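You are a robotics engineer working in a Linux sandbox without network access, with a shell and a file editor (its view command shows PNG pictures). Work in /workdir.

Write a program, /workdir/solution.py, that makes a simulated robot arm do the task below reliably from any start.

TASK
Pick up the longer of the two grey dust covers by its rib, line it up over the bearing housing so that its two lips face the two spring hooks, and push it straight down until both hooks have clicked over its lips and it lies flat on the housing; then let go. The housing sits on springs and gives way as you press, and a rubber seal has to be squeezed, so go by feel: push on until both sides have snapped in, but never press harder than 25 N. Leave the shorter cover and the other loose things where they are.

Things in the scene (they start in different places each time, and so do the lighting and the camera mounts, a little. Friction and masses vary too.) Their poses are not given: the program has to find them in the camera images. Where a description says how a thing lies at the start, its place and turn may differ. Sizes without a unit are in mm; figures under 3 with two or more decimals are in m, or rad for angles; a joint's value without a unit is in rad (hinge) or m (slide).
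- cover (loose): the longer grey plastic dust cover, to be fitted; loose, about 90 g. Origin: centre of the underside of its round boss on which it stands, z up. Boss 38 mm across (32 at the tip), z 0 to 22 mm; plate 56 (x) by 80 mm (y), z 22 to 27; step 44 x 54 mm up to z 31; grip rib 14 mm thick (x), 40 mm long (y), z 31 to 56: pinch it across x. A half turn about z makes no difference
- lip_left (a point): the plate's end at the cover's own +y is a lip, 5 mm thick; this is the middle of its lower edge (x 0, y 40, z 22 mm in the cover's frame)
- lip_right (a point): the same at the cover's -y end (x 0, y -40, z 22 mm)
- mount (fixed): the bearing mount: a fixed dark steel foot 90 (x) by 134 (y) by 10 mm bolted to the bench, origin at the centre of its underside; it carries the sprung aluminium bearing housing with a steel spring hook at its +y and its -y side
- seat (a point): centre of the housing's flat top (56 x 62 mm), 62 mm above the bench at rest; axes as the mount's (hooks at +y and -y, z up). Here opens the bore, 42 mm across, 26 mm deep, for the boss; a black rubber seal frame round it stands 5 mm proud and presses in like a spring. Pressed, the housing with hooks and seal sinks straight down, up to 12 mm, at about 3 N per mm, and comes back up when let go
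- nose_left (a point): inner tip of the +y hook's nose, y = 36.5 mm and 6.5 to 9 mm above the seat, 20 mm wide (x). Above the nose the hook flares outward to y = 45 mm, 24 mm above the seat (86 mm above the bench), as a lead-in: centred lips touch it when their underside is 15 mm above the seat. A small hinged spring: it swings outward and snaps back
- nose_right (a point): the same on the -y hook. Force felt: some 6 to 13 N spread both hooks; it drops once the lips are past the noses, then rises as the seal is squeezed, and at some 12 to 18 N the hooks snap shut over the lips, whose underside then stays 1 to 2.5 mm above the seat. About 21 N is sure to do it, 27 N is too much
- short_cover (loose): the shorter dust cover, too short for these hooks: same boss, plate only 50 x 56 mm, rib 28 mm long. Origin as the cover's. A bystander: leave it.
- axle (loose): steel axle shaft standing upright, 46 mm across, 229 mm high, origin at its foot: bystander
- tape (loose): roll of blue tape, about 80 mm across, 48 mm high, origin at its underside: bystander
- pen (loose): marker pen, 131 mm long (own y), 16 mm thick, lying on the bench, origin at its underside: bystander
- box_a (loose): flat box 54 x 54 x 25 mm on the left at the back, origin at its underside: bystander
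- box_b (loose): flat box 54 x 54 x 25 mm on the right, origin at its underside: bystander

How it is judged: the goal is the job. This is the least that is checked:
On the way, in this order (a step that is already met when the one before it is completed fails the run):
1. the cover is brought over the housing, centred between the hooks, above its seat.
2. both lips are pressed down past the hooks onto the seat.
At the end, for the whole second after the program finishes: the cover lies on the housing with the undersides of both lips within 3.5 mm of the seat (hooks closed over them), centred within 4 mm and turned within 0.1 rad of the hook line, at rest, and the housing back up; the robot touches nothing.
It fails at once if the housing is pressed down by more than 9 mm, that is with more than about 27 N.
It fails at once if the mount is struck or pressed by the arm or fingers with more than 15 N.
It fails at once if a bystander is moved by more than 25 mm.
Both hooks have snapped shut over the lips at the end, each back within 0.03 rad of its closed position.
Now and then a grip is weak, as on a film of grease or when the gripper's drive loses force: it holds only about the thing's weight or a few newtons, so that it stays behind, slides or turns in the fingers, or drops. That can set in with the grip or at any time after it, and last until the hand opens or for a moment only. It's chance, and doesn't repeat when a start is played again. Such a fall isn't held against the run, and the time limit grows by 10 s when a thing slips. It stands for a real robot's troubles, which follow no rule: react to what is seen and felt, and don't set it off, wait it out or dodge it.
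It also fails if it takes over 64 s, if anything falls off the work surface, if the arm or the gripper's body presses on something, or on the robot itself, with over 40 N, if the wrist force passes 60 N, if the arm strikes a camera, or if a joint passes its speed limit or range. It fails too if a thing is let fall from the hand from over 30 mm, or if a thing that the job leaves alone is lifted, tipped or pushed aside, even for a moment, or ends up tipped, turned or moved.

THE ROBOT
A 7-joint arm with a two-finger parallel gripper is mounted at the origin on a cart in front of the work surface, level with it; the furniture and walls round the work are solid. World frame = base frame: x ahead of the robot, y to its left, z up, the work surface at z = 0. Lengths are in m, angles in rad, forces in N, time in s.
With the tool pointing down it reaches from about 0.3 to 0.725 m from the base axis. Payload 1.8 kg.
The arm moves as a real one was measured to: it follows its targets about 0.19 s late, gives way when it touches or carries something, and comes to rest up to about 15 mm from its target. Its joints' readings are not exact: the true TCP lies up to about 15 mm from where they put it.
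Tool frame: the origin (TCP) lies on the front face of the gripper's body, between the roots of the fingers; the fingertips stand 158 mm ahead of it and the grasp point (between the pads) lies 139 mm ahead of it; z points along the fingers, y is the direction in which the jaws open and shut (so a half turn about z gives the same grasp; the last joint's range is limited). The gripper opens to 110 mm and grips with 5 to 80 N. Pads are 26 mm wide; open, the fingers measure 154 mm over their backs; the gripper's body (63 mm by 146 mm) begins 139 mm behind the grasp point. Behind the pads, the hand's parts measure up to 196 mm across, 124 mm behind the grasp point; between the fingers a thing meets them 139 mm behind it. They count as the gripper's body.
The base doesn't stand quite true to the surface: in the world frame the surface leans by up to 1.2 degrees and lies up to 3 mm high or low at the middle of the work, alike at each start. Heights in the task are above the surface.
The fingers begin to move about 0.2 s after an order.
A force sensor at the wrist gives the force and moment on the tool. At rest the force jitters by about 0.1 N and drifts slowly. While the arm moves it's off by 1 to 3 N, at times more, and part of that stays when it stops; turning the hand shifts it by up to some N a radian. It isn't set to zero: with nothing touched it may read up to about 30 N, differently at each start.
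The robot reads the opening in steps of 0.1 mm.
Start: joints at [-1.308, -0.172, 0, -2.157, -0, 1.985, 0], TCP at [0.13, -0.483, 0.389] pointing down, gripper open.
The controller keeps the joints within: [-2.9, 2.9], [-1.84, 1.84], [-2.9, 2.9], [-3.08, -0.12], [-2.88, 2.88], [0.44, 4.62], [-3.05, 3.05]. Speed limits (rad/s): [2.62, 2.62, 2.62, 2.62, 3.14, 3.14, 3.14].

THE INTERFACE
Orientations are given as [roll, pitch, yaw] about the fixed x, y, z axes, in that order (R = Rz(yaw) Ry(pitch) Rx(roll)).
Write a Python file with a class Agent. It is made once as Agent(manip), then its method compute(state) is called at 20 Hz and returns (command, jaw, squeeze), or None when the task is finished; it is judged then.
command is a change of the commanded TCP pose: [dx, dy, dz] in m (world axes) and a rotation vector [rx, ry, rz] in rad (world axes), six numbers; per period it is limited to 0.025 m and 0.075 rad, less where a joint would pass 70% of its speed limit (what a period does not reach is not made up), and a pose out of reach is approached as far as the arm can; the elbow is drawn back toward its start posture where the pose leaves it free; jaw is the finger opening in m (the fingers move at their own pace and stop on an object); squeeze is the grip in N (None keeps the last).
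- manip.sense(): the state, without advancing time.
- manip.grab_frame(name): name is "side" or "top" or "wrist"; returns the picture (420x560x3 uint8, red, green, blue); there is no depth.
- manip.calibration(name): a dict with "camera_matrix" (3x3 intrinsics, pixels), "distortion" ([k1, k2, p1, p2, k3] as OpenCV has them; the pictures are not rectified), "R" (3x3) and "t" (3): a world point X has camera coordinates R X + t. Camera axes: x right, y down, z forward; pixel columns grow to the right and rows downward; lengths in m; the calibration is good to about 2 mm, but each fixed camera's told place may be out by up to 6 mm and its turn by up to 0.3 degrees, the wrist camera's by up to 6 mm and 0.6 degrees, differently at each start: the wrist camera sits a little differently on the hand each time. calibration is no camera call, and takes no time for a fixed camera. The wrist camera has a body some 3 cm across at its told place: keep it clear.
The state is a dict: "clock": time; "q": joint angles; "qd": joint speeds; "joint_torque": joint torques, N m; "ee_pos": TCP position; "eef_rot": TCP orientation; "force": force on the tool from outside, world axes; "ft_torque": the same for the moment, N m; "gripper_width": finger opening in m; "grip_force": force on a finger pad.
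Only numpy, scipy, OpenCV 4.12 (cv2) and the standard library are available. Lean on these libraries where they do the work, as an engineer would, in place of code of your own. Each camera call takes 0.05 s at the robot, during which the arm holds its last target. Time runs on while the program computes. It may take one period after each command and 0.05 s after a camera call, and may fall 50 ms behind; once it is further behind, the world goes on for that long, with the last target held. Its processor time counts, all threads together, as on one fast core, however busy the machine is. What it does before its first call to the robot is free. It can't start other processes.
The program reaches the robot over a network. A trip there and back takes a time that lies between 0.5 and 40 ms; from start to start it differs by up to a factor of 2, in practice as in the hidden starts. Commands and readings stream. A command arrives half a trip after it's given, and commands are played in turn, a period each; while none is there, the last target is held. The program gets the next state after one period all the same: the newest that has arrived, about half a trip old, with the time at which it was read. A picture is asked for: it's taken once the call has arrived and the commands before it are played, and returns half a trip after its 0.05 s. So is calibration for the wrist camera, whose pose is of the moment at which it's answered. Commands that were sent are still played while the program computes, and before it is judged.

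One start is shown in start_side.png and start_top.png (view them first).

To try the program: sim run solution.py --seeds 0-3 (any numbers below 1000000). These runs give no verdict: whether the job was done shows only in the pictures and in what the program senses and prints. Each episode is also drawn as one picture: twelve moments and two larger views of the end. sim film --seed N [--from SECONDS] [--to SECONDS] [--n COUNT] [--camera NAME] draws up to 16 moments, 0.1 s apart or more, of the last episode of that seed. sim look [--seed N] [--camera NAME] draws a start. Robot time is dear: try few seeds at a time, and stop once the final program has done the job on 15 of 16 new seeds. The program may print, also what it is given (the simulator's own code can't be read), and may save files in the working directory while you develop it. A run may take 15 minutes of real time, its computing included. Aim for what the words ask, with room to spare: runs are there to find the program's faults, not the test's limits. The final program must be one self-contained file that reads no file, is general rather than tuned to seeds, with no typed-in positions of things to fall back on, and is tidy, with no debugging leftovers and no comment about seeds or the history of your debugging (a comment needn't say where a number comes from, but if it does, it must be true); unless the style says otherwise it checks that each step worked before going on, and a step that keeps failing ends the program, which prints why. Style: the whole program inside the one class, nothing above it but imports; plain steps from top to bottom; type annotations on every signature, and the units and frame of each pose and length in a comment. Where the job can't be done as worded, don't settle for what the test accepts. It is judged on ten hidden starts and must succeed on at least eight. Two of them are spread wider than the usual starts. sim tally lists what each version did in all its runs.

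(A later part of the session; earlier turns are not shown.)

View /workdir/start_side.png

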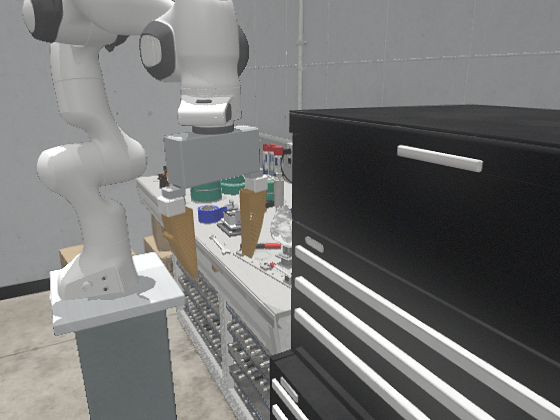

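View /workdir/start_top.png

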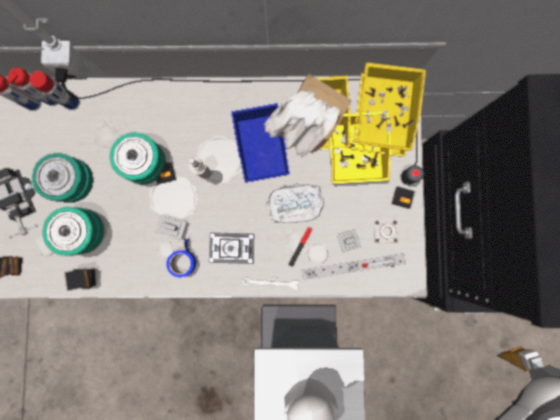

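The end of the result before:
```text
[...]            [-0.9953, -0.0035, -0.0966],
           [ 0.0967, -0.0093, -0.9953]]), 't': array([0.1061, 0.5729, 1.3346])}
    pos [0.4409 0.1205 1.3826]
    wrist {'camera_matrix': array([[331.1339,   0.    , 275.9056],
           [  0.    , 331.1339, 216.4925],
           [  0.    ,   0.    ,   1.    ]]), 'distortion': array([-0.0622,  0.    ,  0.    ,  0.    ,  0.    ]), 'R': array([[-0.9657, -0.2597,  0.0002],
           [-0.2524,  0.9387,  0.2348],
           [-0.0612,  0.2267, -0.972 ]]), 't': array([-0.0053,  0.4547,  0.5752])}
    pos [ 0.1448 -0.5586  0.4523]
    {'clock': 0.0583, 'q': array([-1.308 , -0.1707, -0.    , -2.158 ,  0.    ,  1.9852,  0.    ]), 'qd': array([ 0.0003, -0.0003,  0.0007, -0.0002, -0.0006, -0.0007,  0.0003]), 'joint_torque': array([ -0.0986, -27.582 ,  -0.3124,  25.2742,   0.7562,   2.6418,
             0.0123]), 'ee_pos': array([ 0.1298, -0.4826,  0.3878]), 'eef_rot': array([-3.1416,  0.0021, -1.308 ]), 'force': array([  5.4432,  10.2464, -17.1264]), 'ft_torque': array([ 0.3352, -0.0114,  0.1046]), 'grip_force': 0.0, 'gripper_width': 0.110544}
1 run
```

```bash
cd /workdir; cat > p1.py <<'E'
import numpy as np, cv2, pickle,os
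from scipy.spatial.transform import Rotation as Ro
np.set_printoptions(precision=4,suppress=True)
class Agent:
    def __init__(s,m):
        s.m=m; s.g=s.run(); s.log=[]; s.shots=[]; s.jaw=0.11
    def compute(s,st):
        s.st=st
        c=next(s.g,None)
        if c is None:
            pickle.dump((s.log,s.shots),open('d/p1.pkl','wb')); return None
        s.log.append((st,c.copy()))
        return c,s.jaw,30
    def go(s,p,yaw,T,wait=0):
        p=np.array(p); R=Ro.from_euler('xyz',[np.pi,0,yaw])
        d=np.r_[p-s.p,(R*s.R.inv()).as_rotvec()]; n=int(T*20)
        u=np.linspace(0,1,n+1); u=u**3*(10-15*u+6*u*u)
        for k in np.diff(u): yield d*k
        s.p=p;s.R=R
        for i in range(int(wait*20)): yield np.zeros(6)
    def shot(s,n='wrist'):
        s.shots.append((n,s.m.grab_frame(n),s.m.calibration(n),s.m.sense()))
        print(len(s.shots)-1,s.st['clock'],s.p,s.st['ee_pos']-s.p,(Ro.from_euler('xyz',s.st['eef_rot'])*s.R.inv()).as_rotvec(),s.st['force'],s.st['q'])
    def run(s):
        s.p=s.st['ee_pos'].copy(); s.R=Ro.from_euler('xyz',s.st['eef_rot'])
        s.shot('top'); s.shot()
        c=s.shots[0][2]
        def bp(u,v,z):
            r=c['R'].T@np.linalg.inv(c['camera_matrix'])@[u,v,1]; o=-c['R'].T@c['t']; return o+r*(z-o[2])/r[2]
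        cov=bp(358,223,.03); mo=bp(243,236,.06); sh=bp(174,206,.03); print(cov,mo,sh)
        y=-1.57
        yield from s.go([.16,-.30,.39],y,1.2)
        yield from s.go([.36,-.1,.39],y,1.4)
        yield from s.go([cov[0],cov[1],.36],y,1.2,.8); s.shot()
        yield from s.go([cov[0],cov[1],.26],y,1,.8); s.shot()
        s.jaw=.05
        yield from s.go([cov[0],cov[1],.24],y+.3,1,.8); s.shot()
        s.jaw=.014
        yield from s.go([cov[0],cov[1]+.04,.26],y+.3,1,.8); s.shot()
        s.jaw=.11
        yield from s.go([mo[0],mo[1],.38],y,2,.8); s.shot()
        yield from s.go([mo[0],mo[1]+.04,.29],y-.5,1.2,.8); s.shot()
        yield from s.go([mo[0],mo[1],.29],y-.5,1.2,.8); s.shot();s.shot('side')
        # small-step response
        for ax in (0,1,2):
            for sg in (1,-1):
                d=np.zeros(3); d[ax]=sg*.012
                yield from s.go(s.p+d,y-.5,1,.4)
        yield from s.go([mo[0],mo[1],.42],y,1)
        yield from s.go([sh[0],sh[1],.42],y,1.2,.8); s.shot(); s.shot('top')
E
sim run p1.py --seeds 0; ls pics
python3 -c "
import pickle,cv2,numpy as np
l,s=pickle.load(open('d/p1.pkl','rb'))
im=[x[1][...,::-1] for x in s[2:11]]
cv2.imwrite('m.png',np.vstack([np.hstack(im[i:i+3]) for i in (0,3,6)]))"
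```

View /workdir/m.png

```text
seed 0: ran (30.17 s)
  peaks (forces smoothed over 0.04 s; joint_speed as a share of its limit): {'wrist_N': 1.76, 'joint_speed': 0.44}
  printed:
    0 0.0 [ 0.1298 -0.4826  0.3878] [0. 0. 0.] [0. 0. 0.] [  5.3782  10.2371 -17.1408] [-1.308  -0.1707  0.     -2.158  -0.      1.9852  0.    ]
    1 0.0 [ 0.1298 -0.4826  0.3878] [0. 0. 0.] [0. 0. 0.] [  5.3782  10.2371 -17.1408] [-1.308  -0.1707  0.     -2.158  -0.      1.9852  0.    ]
    [ 0.5151 -0.1401  0.03  ] [0.4748 0.1996 0.06  ] [0.564  0.4073 0.03  ]
    2 4.7083 [ 0.5151 -0.1401  0.36  ] [-0.0046  0.0009 -0.0034] [0.0132 0.0006 0.0094] [  6.9266   9.6187 -17.3317] [-0.5839 -0.0621  0.3088 -2.1143  0.0353  2.0507  1.2686]
    3 6.5667 [ 0.5151 -0.1401  0.26  ] [-0.0015 -0.0003 -0.0029] [0.0173 0.0141 0.0084] [  7.1221   9.6789 -17.4314] [-0.4354  0.0755  0.1672 -2.2213  0.0003  2.2775  1.2929]
    4 8.425 [ 0.5151 -0.1401  0.24  ] [-0.0014  0.0009  0.0005] [ 0.0111  0.0125 -0.0199] [  5.1685  10.3107 -17.0199] [-0.3663  0.0994  0.101  -2.2386 -0.0034  2.3226  1.0265]
    5 10.275 [ 0.5151 -0.1001  0.26  ] [ 0.0054 -0.0028 -0.0055] [ 0.0022 -0.0034  0.0123] [  4.8471   9.9886 -16.9184] [-0.2764  0.0655  0.0812 -2.2459 -0.0034  2.3141  1.0645]
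    6 13.1333 [0.4748 0.1996 0.38  ] [-0.0024 -0.0043 -0.004 ] [-0.004  -0.0097  0.0133] [  7.2123   9.6933 -17.1376] [ 0.1616 -0.137   0.2233 -2.1506  0.0255  2.0244  1.9286]
    7 15.1917 [0.4748 0.2396 0.29  ] [-0.0017 -0.002  -0.0015] [0.0051 0.0253 0.008 ] [ 10.126    7.2624 -17.6971] [ 0.3124  0.0227  0.1497 -2.1974  0.0154  2.1993  2.5149]
    8 17.25 [0.4748 0.1996 0.29  ] [ 0.0024  0.0013 -0.0039] [-0.0001  0.0273 -0.0206] [ 10.122    7.1539 -17.8401] [ 0.3383 -0.0051  0.0575 -2.2371  0.0136  2.2069  2.4782]
    9 17.25 [0.4748 0.1996 0.29  ] [ 0.0024  0.0013 -0.0039] [-0.0001  0.0273 -0.0206] [ 10.122    7.1539 -17.8401] [ 0.3383 -0.0051  0.0575 -2.2371  0.0136  2.2069  2.4782]
    10 28.7583 [0.564  0.4073 0.42  ] [-0.0022 -0.0037 -0.0031] [0.0127 0.0066 0.0105] [  7.2747  10.0554 -17.3132] [ 0.5715  0.4494  0.065  -1.2694 -0.0143  1.72    2.1917]
    11 28.7583 [0.564  0.4073 0.42  ] [-0.0022 -0.0037 -0.0031] [0.0127 0.0066 0.0105] [  7.2747  10.0554 -17.3132] [ 0.5715  0.4494  0.065  -1.2694 -0.0143  1.72    2.1917]
seed 0 drawn, picture: /workdir/pics/film_2_0.png
1 run
film_2_0.png
look_1.png
look_2.png
look_3.png
look_4.png
look_5.png
look_6.png
look_7.png
```

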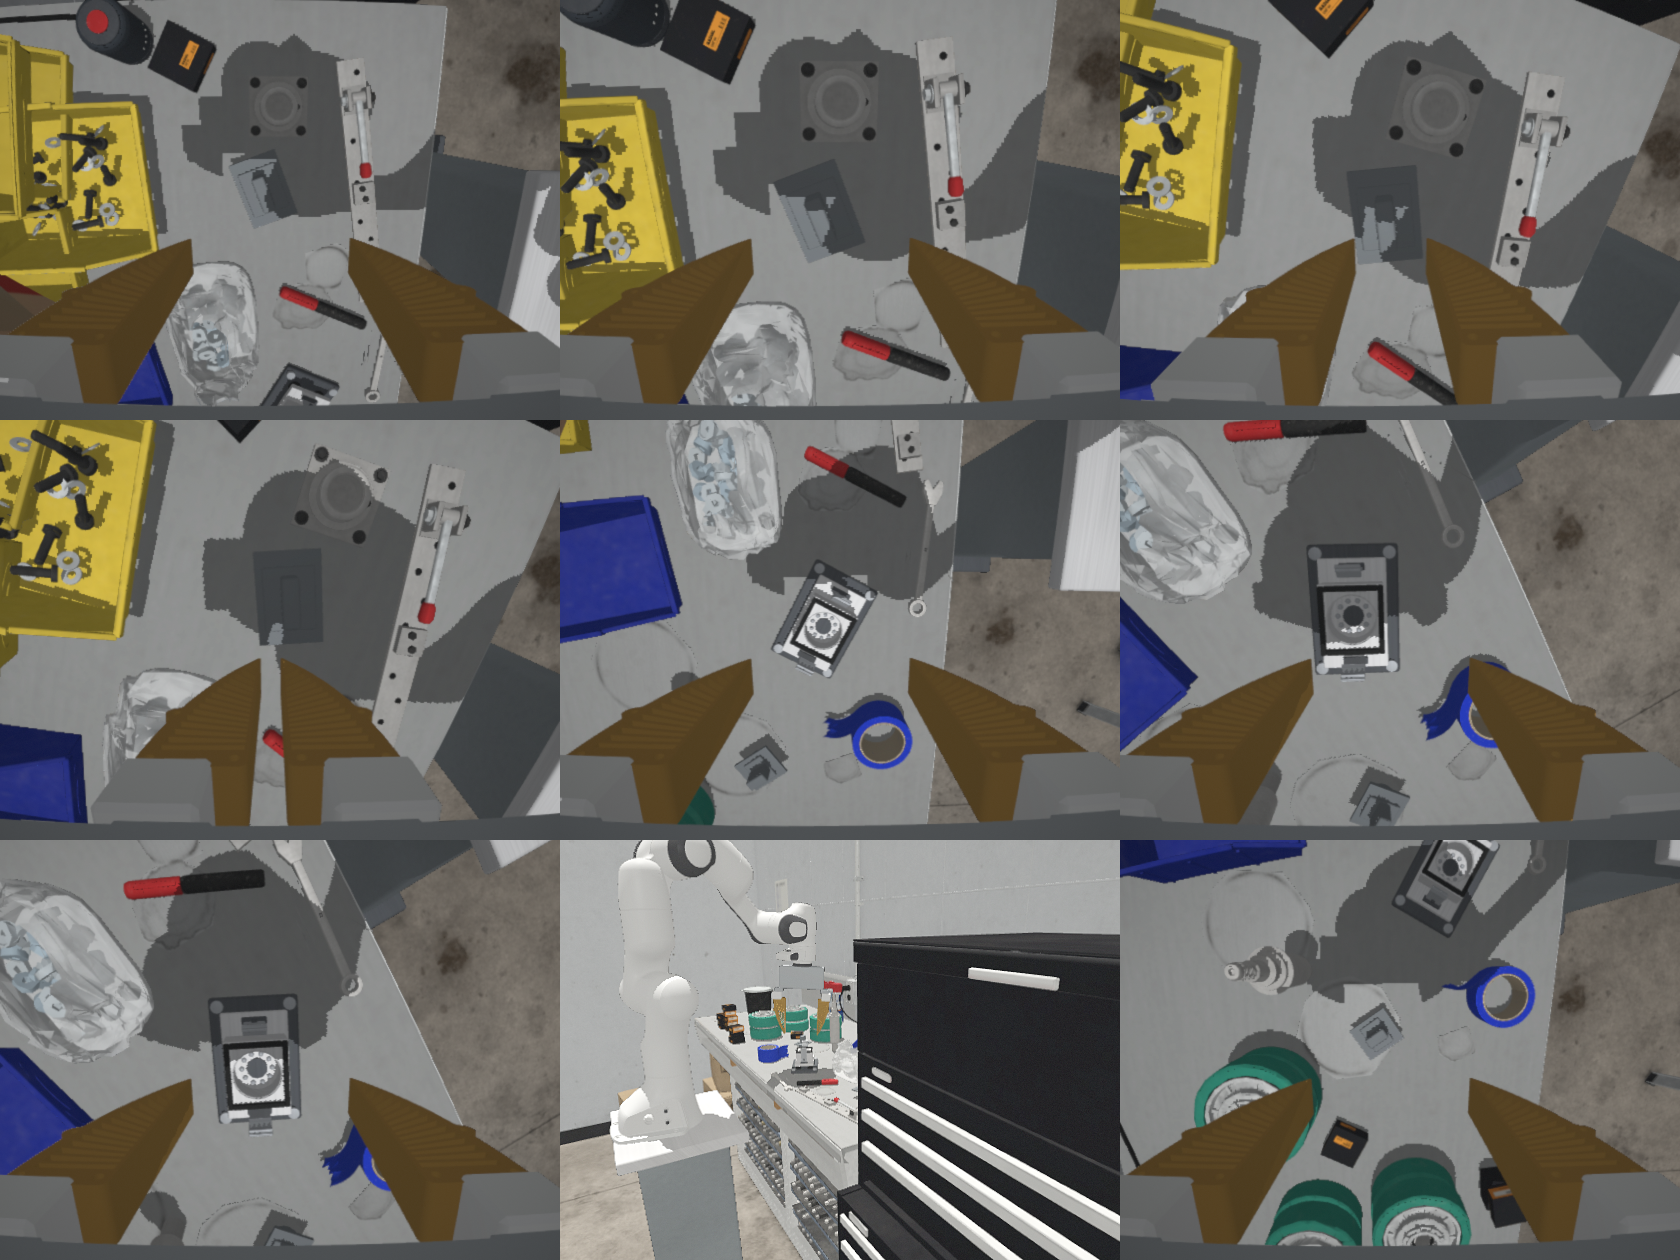

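```bash
cd /workdir; cat > a1.py <<'E'
import pickle,cv2,numpy as np
from scipy.spatial.transform import Rotation as Ro
np.set_printoptions(precision=4,suppress=True,linewidth=200)
l,s=pickle.load(open('d/p1.pkl','rb'))
for n,im,c,st in s:
    if n!='wrist':continue
    R=Ro.from_euler('xyz',st['eef_rot']).as_matrix()
    print(R.T@(-c['R'].T@c['t']-st['ee_pos']),Ro.from_matrix(R.T@c['R'].T).as_euler('xyz'))
def ch(im):
    f=im.astype(np.float32)+2
    return cv2.cvtColor(np.clip(128+600*np.log(f[...,2]/f[...,0]),0,255).astype(np.uint8),cv2.COLOR_GRAY2BGR)
def cr(im,x,y): return cv2.resize(im[y-75:y+75,x-70:x+70],None,fx=4,fy=4,interpolation=cv2.INTER_CUBIC)
a=[cr(s[3][1][...,::-1],260,210),cr(s[5][1][...,::-1],288,190),cr(s[7][1][...,::-1],232,195)]
b=[cr(ch(s[3][1]),260,210),cr(s[8][1][...,::-1],258,225),cr(s[4][1][...,::-1],268,225)]
cv2.imwrite('m.png',np.vstack([np.hstack(a),np.hstack(b)]))
p=l[0][0]['ee_pos'].copy()
for st,c in l:
    if 17.3<st['clock']<26 and int(st['clock']*20)%3==0: print(round(st['clock'],2),p*1000,(st['ee_pos']-p)*1000,st['force'].round(1),st['eef_rot'])
    p+=c[:3]
E
python3 a1.py
```

View /workdir/m.png

View /workdir/pics/film_2_0.png

```text
[ 0.0771  0.0053 -0.0647] [-0.2349  0.0002  1.5709]
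[ 0.0771  0.0053 -0.0647] [-0.2349  0.0002  1.5709]
[ 0.0771  0.0053 -0.0647] [-0.2349  0.0002  1.5709]
[ 0.0771  0.0053 -0.0647] [-0.2349  0.0002  1.5709]
[ 0.0771  0.0053 -0.0647] [-0.2349  0.0002  1.5709]
[ 0.0771  0.0053 -0.0647] [-0.2349  0.0002  1.5709]
[ 0.0771  0.0053 -0.0647] [-0.2349  0.0002  1.5709]
[ 0.0771  0.0053 -0.0647] [-0.2349  0.0002  1.5709]
[ 0.0771  0.0053 -0.0647] [-0.2349  0.0003  1.5709]
17.41 [474.8116 199.6313 290.    ] [ 2.4182  1.3215 -3.9308] [ 10.5   7.  -18. ] [ 3.1178 -0.0134 -2.0904]
17.56 [475.4927 199.6313 290.    ] [ 1.7412  1.3197 -3.9308] [ 10.2   6.9 -18. ] [ 3.1178 -0.0134 -2.0904]
17.71 [477.6197 199.6313 290.    ] [-0.2575  1.188  -3.9026] [  9.9   7.  -18.1] [ 3.1181 -0.0131 -2.0905]
17.86 [480.7977 199.6313 290.    ] [-2.9994  0.676  -3.81  ] [ 10.2   7.5 -18.1] [ 3.1187 -0.0122 -2.0906]
18.01 [483.9757 199.6313 290.    ] [-5.4398 -0.2869 -3.6774] [ 10.3   7.2 -17.6] [ 3.1196 -0.0109 -2.0908]
18.16 [486.1027 199.6313 290.    ] [-6.7542 -1.3989 -3.5365] [ 10.3   7.1 -17.9] [ 3.1206 -0.0095 -2.091 ]
18.31 [486.7838 199.6313 290.    ] [-6.77   -2.1954 -3.2643] [ 10.3   6.7 -17.7] [ 3.1214 -0.0085 -2.0911]
18.46 [486.7977 199.6313 290.    ] [-6.2907 -2.3929 -2.8027] [ 10.3   6.7 -17.5] [ 3.122  -0.0077 -2.0911]
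18.61 [486.7977 199.6313 290.    ] [-6.1898 -2.2783 -2.6353] [ 10.2   6.8 -17.5] [ 3.1222 -0.0074 -2.0909]
18.76 [486.7977 199.6313 290.    ] [-6.23   -2.1758 -2.633 ] [ 10.2   7.  -17.6] [ 3.1222 -0.0074 -2.0907]
18.91 [486.4784 199.6313 290.    ] [-5.9173 -2.1622 -2.6334] [ 10.3   6.9 -17.6] [ 3.1222 -0.0074 -2.0907]
19.06 [484.8407 199.6313 290.    ] [-4.2986 -2.1164 -2.6349] [ 10.2   6.8 -17.5] [ 3.1222 -0.0074 -2.0906]
19.21 [481.9152 199.6313 290.    ] [-1.5257 -1.746  -2.6336] [ 10.2   7.1 -17.6] [ 3.1222 -0.0074 -2.0898]
19.36 [478.607  199.6313 290.    ] [ 1.4367 -0.906  -2.6339] [  9.8   6.7 -18.4] [ 3.1222 -0.0074 -2.0881]
19.51 [476.0399 199.6313 290.    ] [ 3.5396  0.1874 -2.6446] [ 10.4   7.  -17.6] [ 3.1222 -0.0074 -2.0858]
19.66 [474.9004 199.6313 290.    ] [ 3.9147  0.9947 -3.1216] [ 10.1   7.7 -17.4] [ 3.1215 -0.0082 -2.0838]
19.81 [474.7977 199.6313 290.    ] [ 3.1973  1.2596 -3.9093] [ 10.3   7.  -17.8] [ 3.1204 -0.0096 -2.0827]
19.96 [474.7977 199.6313 290.    ] [ 2.9402  1.2123 -4.2177] [ 10.2   7.1 -17.5] [ 3.12   -0.0102 -2.0826]
20.11 [474.7977 199.6313 290.    ] [ 2.9711  1.1121 -4.2297] [ 10.4   7.1 -17.5] [ 3.1199 -0.0102 -2.0828]
20.26 [474.7977 199.734  290.    ] [ 2.9879  0.9705 -4.2295] [ 10.3   7.3 -17.5] [ 3.1199 -0.0102 -2.0828]
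20.41 [474.7977 200.8735 290.    ] [ 2.957  -0.093  -4.2287] [ 10.2   7.3 -17.6] [ 3.1199 -0.0102 -2.0827]
20.56 [474.7977 203.4406 290.    ] [ 2.7062 -2.062  -4.2284] [ 10.6   7.  -17.8] [ 3.1199 -0.0102 -2.0814]
20.71 [474.7977 206.7488 290.    ] [ 2.0406 -3.8008 -4.2283] [ 10.5   7.2 -18.2] [ 3.1199 -0.0102 -2.0781]
20.86 [474.7977 209.6743 290.    ] [ 1.0511 -4.4197 -4.228 ] [ 10.3   6.8 -17.6] [ 3.1199 -0.0102 -2.0733]
21.01 [474.7977 211.312  290.    ] [ 0.058  -3.7702 -4.2276] [  9.9   7.4 -17.7] [ 3.1199 -0.0102 -2.0685]
21.16 [474.7977 211.6313 290.    ] [-0.6036 -2.5797 -4.2293] [ 10.2   7.2 -17.6] [ 3.1199 -0.0102 -2.0653]
21.31 [474.7977 211.6313 290.    ] [-0.8268 -2.0767 -4.228 ] [  9.9   7.4 -17.6] [ 3.1199 -0.0102 -2.0643]
21.46 [474.7977 211.6313 290.    ] [-0.8348 -2.0564 -4.23  ] [ 10.1   7.5 -17.6] [ 3.1199 -0.0102 -2.0642]
21.61 [474.7977 211.6174 290.    ] [-0.8402 -2.0302 -4.2285] [ 10.    7.4 -17.5] [ 3.1199 -0.0102 -2.0642]
21.76 [474.7977 210.9363 290.    ] [-0.8699 -1.2835 -4.2287] [ 10.1   7.5 -17.5] [ 3.1199 -0.0102 -2.064 ]
21.91 [474.7977 208.8093 290.    ] [-0.7741  0.6297 -4.2269] [ 10.1   7.4 -17.2] [ 3.1199 -0.0102 -2.0645]
22.06 [474.7977 205.6313 290.    ] [-0.2531  2.6207 -4.2302] [ 10.    7.4 -17.5] [ 3.1199 -0.0102 -2.067 ]
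22.21 [474.7977 202.4533 290.    ] [ 0.6581  3.7101 -4.2284] [ 10.2   7.3 -18.2] [ 3.1199 -0.0102 -2.0714]
22.36 [474.7977 200.3263 290.    ] [ 1.6446  3.5474 -4.2282] [ 10.1   7.7 -17.6] [ 3.1199 -0.0102 -2.0762]
22.51 [474.7977 199.6452 290.    ] [ 2.3636  2.5399 -4.2274] [ 10.2   7.3 -17.5] [ 3.1199 -0.0102 -2.0798]
22.66 [474.7977 199.6313 290.    ] [ 2.6519  1.8713 -4.2293] [ 10.2   7.  -17.8] [ 3.1199 -0.0102 -2.0812]
22.81 [474.7977 199.6313 290.    ] [ 2.6697  1.8304 -4.2255] [ 10.2   7.  -17.9] [ 3.1199 -0.0102 -2.0813]
22.96 [474.7977 199.6313 290.    ] [ 2.6705  1.8288 -4.2281] [ 10.1   7.2 -17.9] [ 3.1199 -0.0102 -2.0813]
23.11 [474.7977 199.6313 290.3193] [ 2.6679  1.832  -4.5487] [ 10.3   7.  -17.9] [ 3.1199 -0.0102 -2.0813]
23.26 [474.7977 199.6313 291.957 ] [ 2.6749  1.8351 -6.1116] [ 10.2   7.1 -17.8] [ 3.12   -0.01   -2.0813]
23.41 [474.7977 199.6313 294.8825] [ 2.7401  1.8598 -8.2757] [ 10.2   7.1 -17.8] [ 3.1209 -0.0089 -2.0813]
23.56 [474.7977 199.6313 298.1907] [ 2.9008  1.9244 -9.6073] [ 10.8   7.1 -17.8] [ 3.1233 -0.0059 -2.0813]
23.71 [474.7977 199.6313 300.7578] [ 3.1191  2.0135 -9.3236] [  9.6   6.8 -17.4] [ 3.1267 -0.0016 -2.0813]
23.86 [474.7977 199.6313 301.8973] [ 3.3138  2.0921 -7.7397] [ 10.5   7.2 -17.7] [ 3.13    0.0025 -2.0813]
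24.01 [474.7977 199.6313 302.    ] [ 3.4271  2.1342 -6.2   ] [ 10.    7.1 -17.7] [ 3.132   0.0049 -2.0813]
24.16 [474.7977 199.6313 302.    ] [ 3.451   2.1488 -5.8287] [ 10.4   7.1 -17.8] [ 3.1324  0.0055 -2.0813]
24.31 [474.7977 199.6313 302.    ] [ 3.4509  2.1477 -5.8268] [ 10.4   6.9 -17.9] [ 3.1324  0.0055 -2.0813]
24.46 [474.7977 199.6313 301.8973] [ 3.451   2.1448 -5.7262] [ 10.4   6.9 -17.9] [ 3.1324  0.0055 -2.0813]
24.61 [474.7977 199.6313 300.7578] [ 3.4504  2.1504 -4.5859] [ 10.5   7.1 -17.8] [ 3.1324  0.0055 -2.0813]
24.76 [474.7977 199.6313 298.1907] [ 3.4498  2.1469 -2.0214] [ 10.2   7.1 -17.8] [ 3.1324  0.0055 -2.0813]
24.91 [474.7977 199.6313 294.8825] [3.0547 1.9796 0.752 ] [ 10.    7.3 -17.6] [ 3.1317  0.0045 -2.0813]
25.06 [474.7977 199.6313 291.957 ] [1.7456 1.4273 1.9076] [ 10.4   7.  -17.7] [ 3.1292  0.0014 -2.0813]
25.21 [474.7977 199.6313 290.3193] [0.2374 0.7568 1.5086] [ 10.3   7.  -17.5] [ 3.1264 -0.0022 -2.0814]
25.36 [474.7977 199.6313 290.    ] [-0.7671  0.2997  0.4787] [ 10.1   7.2 -17.7] [ 3.1245 -0.0047 -2.0814]
25.51 [474.7977 199.6313 290.    ] [-1.0865  0.1532  0.0499] [ 10.4   7.  -17.4] [ 3.1239 -0.0054 -2.0815]
25.66 [474.7977 199.6313 290.    ] [-1.0921  0.1394  0.037 ] [ 10.4   7.2 -17.5] [ 3.1239 -0.0054 -2.0815]
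25.81 [474.7977 199.6313 290.1506] [-1.0888  0.1358 -0.1111] [ 10.4   7.1 -17.4] [ 3.1239 -0.0054 -2.0815]
25.96 [474.7977 199.6313 297.5296] [-1.0857  0.1289 -7.4892] [ 10.2   7.  -17.4] [ 3.1239 -0.0054 -2.0815]
```

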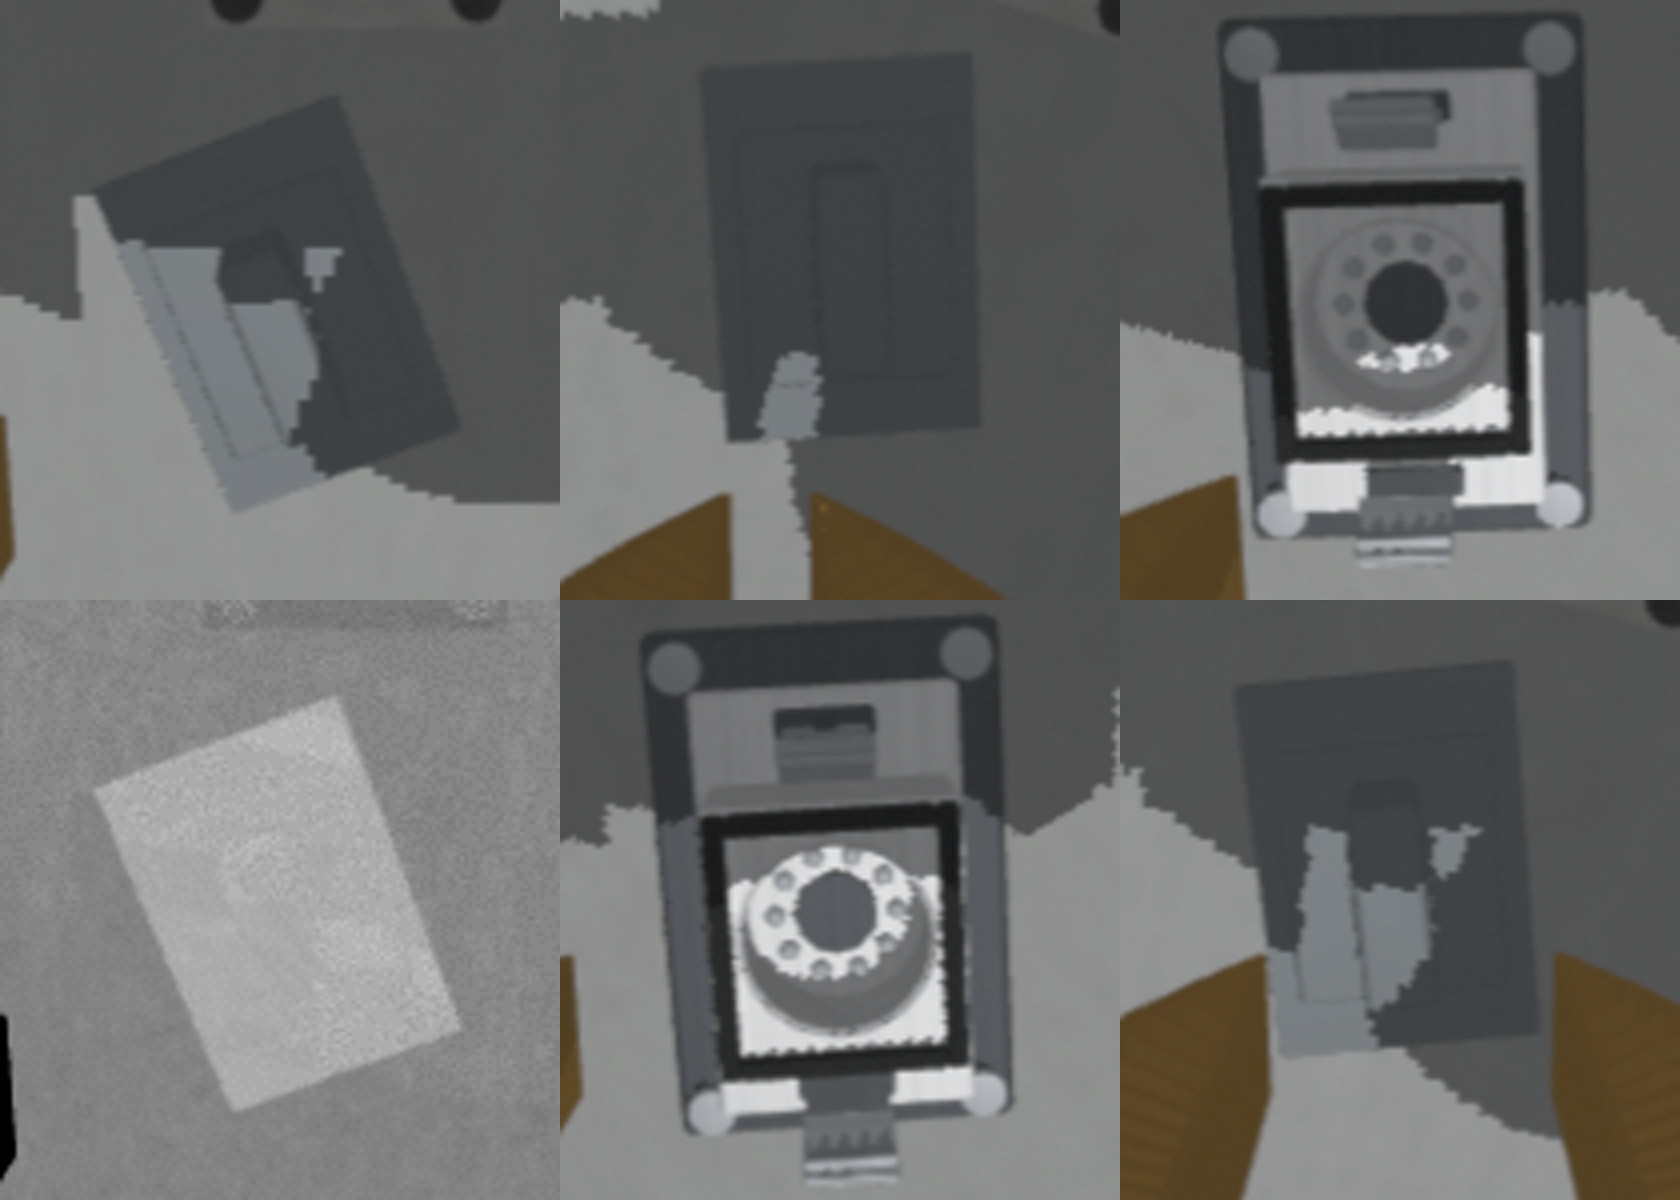

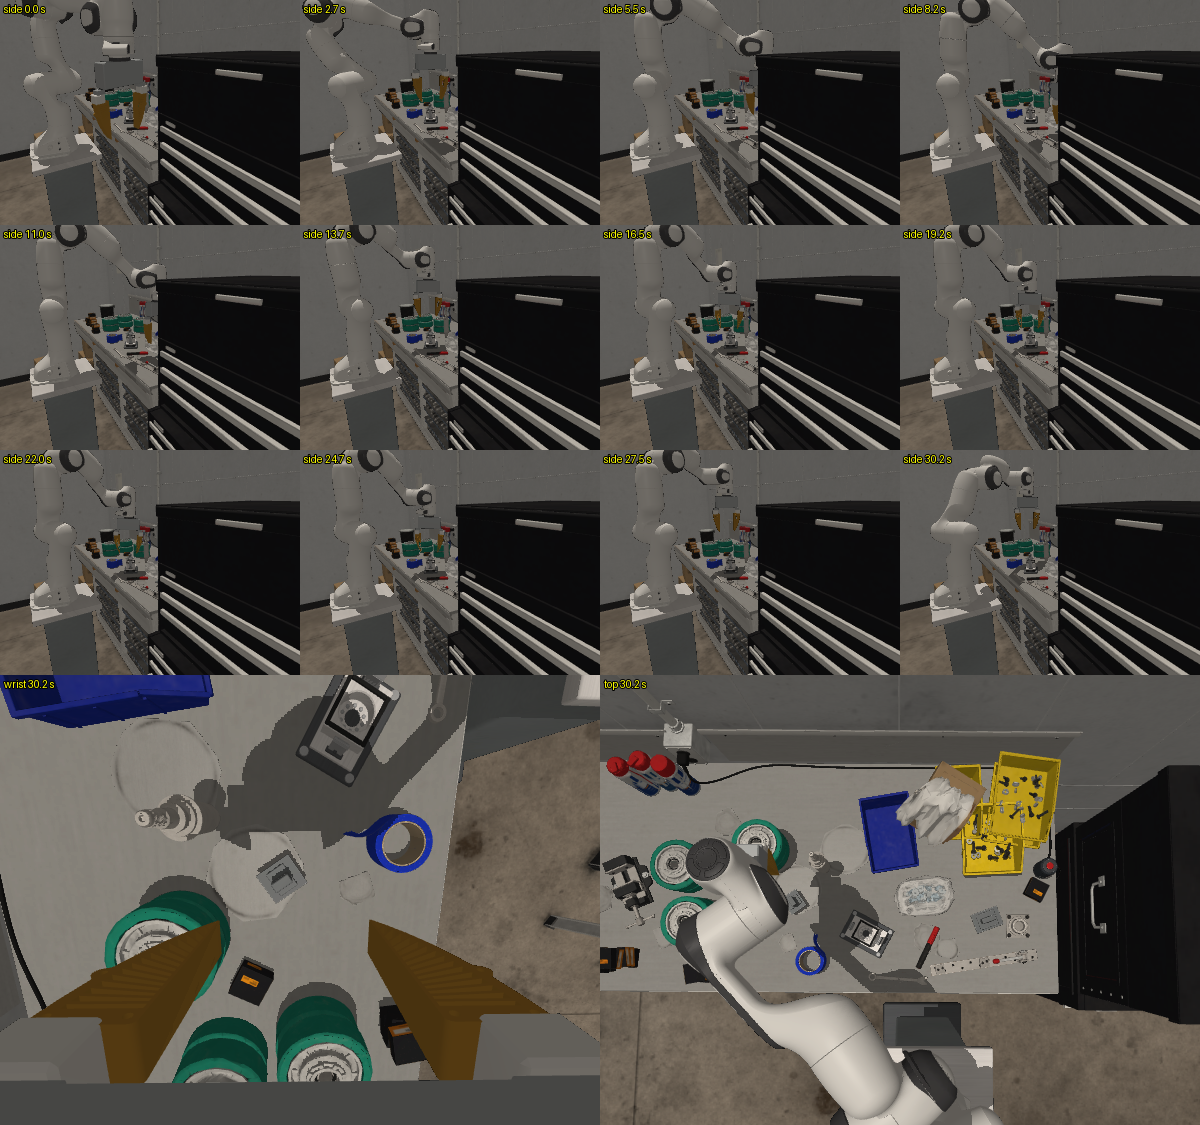

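```bash
cd /workdir; mkdir -p top; for s in $(seq 0 39); do f=$(sim look --seed $s --camera top | awk '{print $2}'); mv $f top/$s.png; done; python3 -c "
import cv2,numpy as np
def ch(im):
    f=cv2.GaussianBlur(im.astype(np.float32),(0,0),1)+2
    c=np.log(f[...,0]/f[...,2]); c-=np.median(c)
    return cv2.cvtColor(np.clip(100+900*c,0,255).astype(np.uint8),cv2.COLOR_GRAY2BGR)
im=[cv2.imread(f'top/{i}.png')[140:310,100:440] for i in range(40)]
cv2.imwrite('m.png',np.vstack([np.hstack(im[i:i+5]) for i in range(0,40,5)]))
im=[ch(i) for i in im]
cv2.imwrite('m2.png',np.vstack([np.hstack(im[i:i+5]) for i in range(0,40,5)]))
"; sim tally
```

View /workdir/m.png

View /workdir/m2.png

```text
version 1, p0.py: 1 runs, on seeds 0; peak wrist force 0 N, highest fall 0 mm, largest shift of a thing to be left alone 0 mm
version 2, p1.py: 1 runs, on seeds 0; peak wrist force 2 N, highest fall 0 mm, largest shift of a thing to be left alone 0 mm
The program as it stands hasn't run.
```

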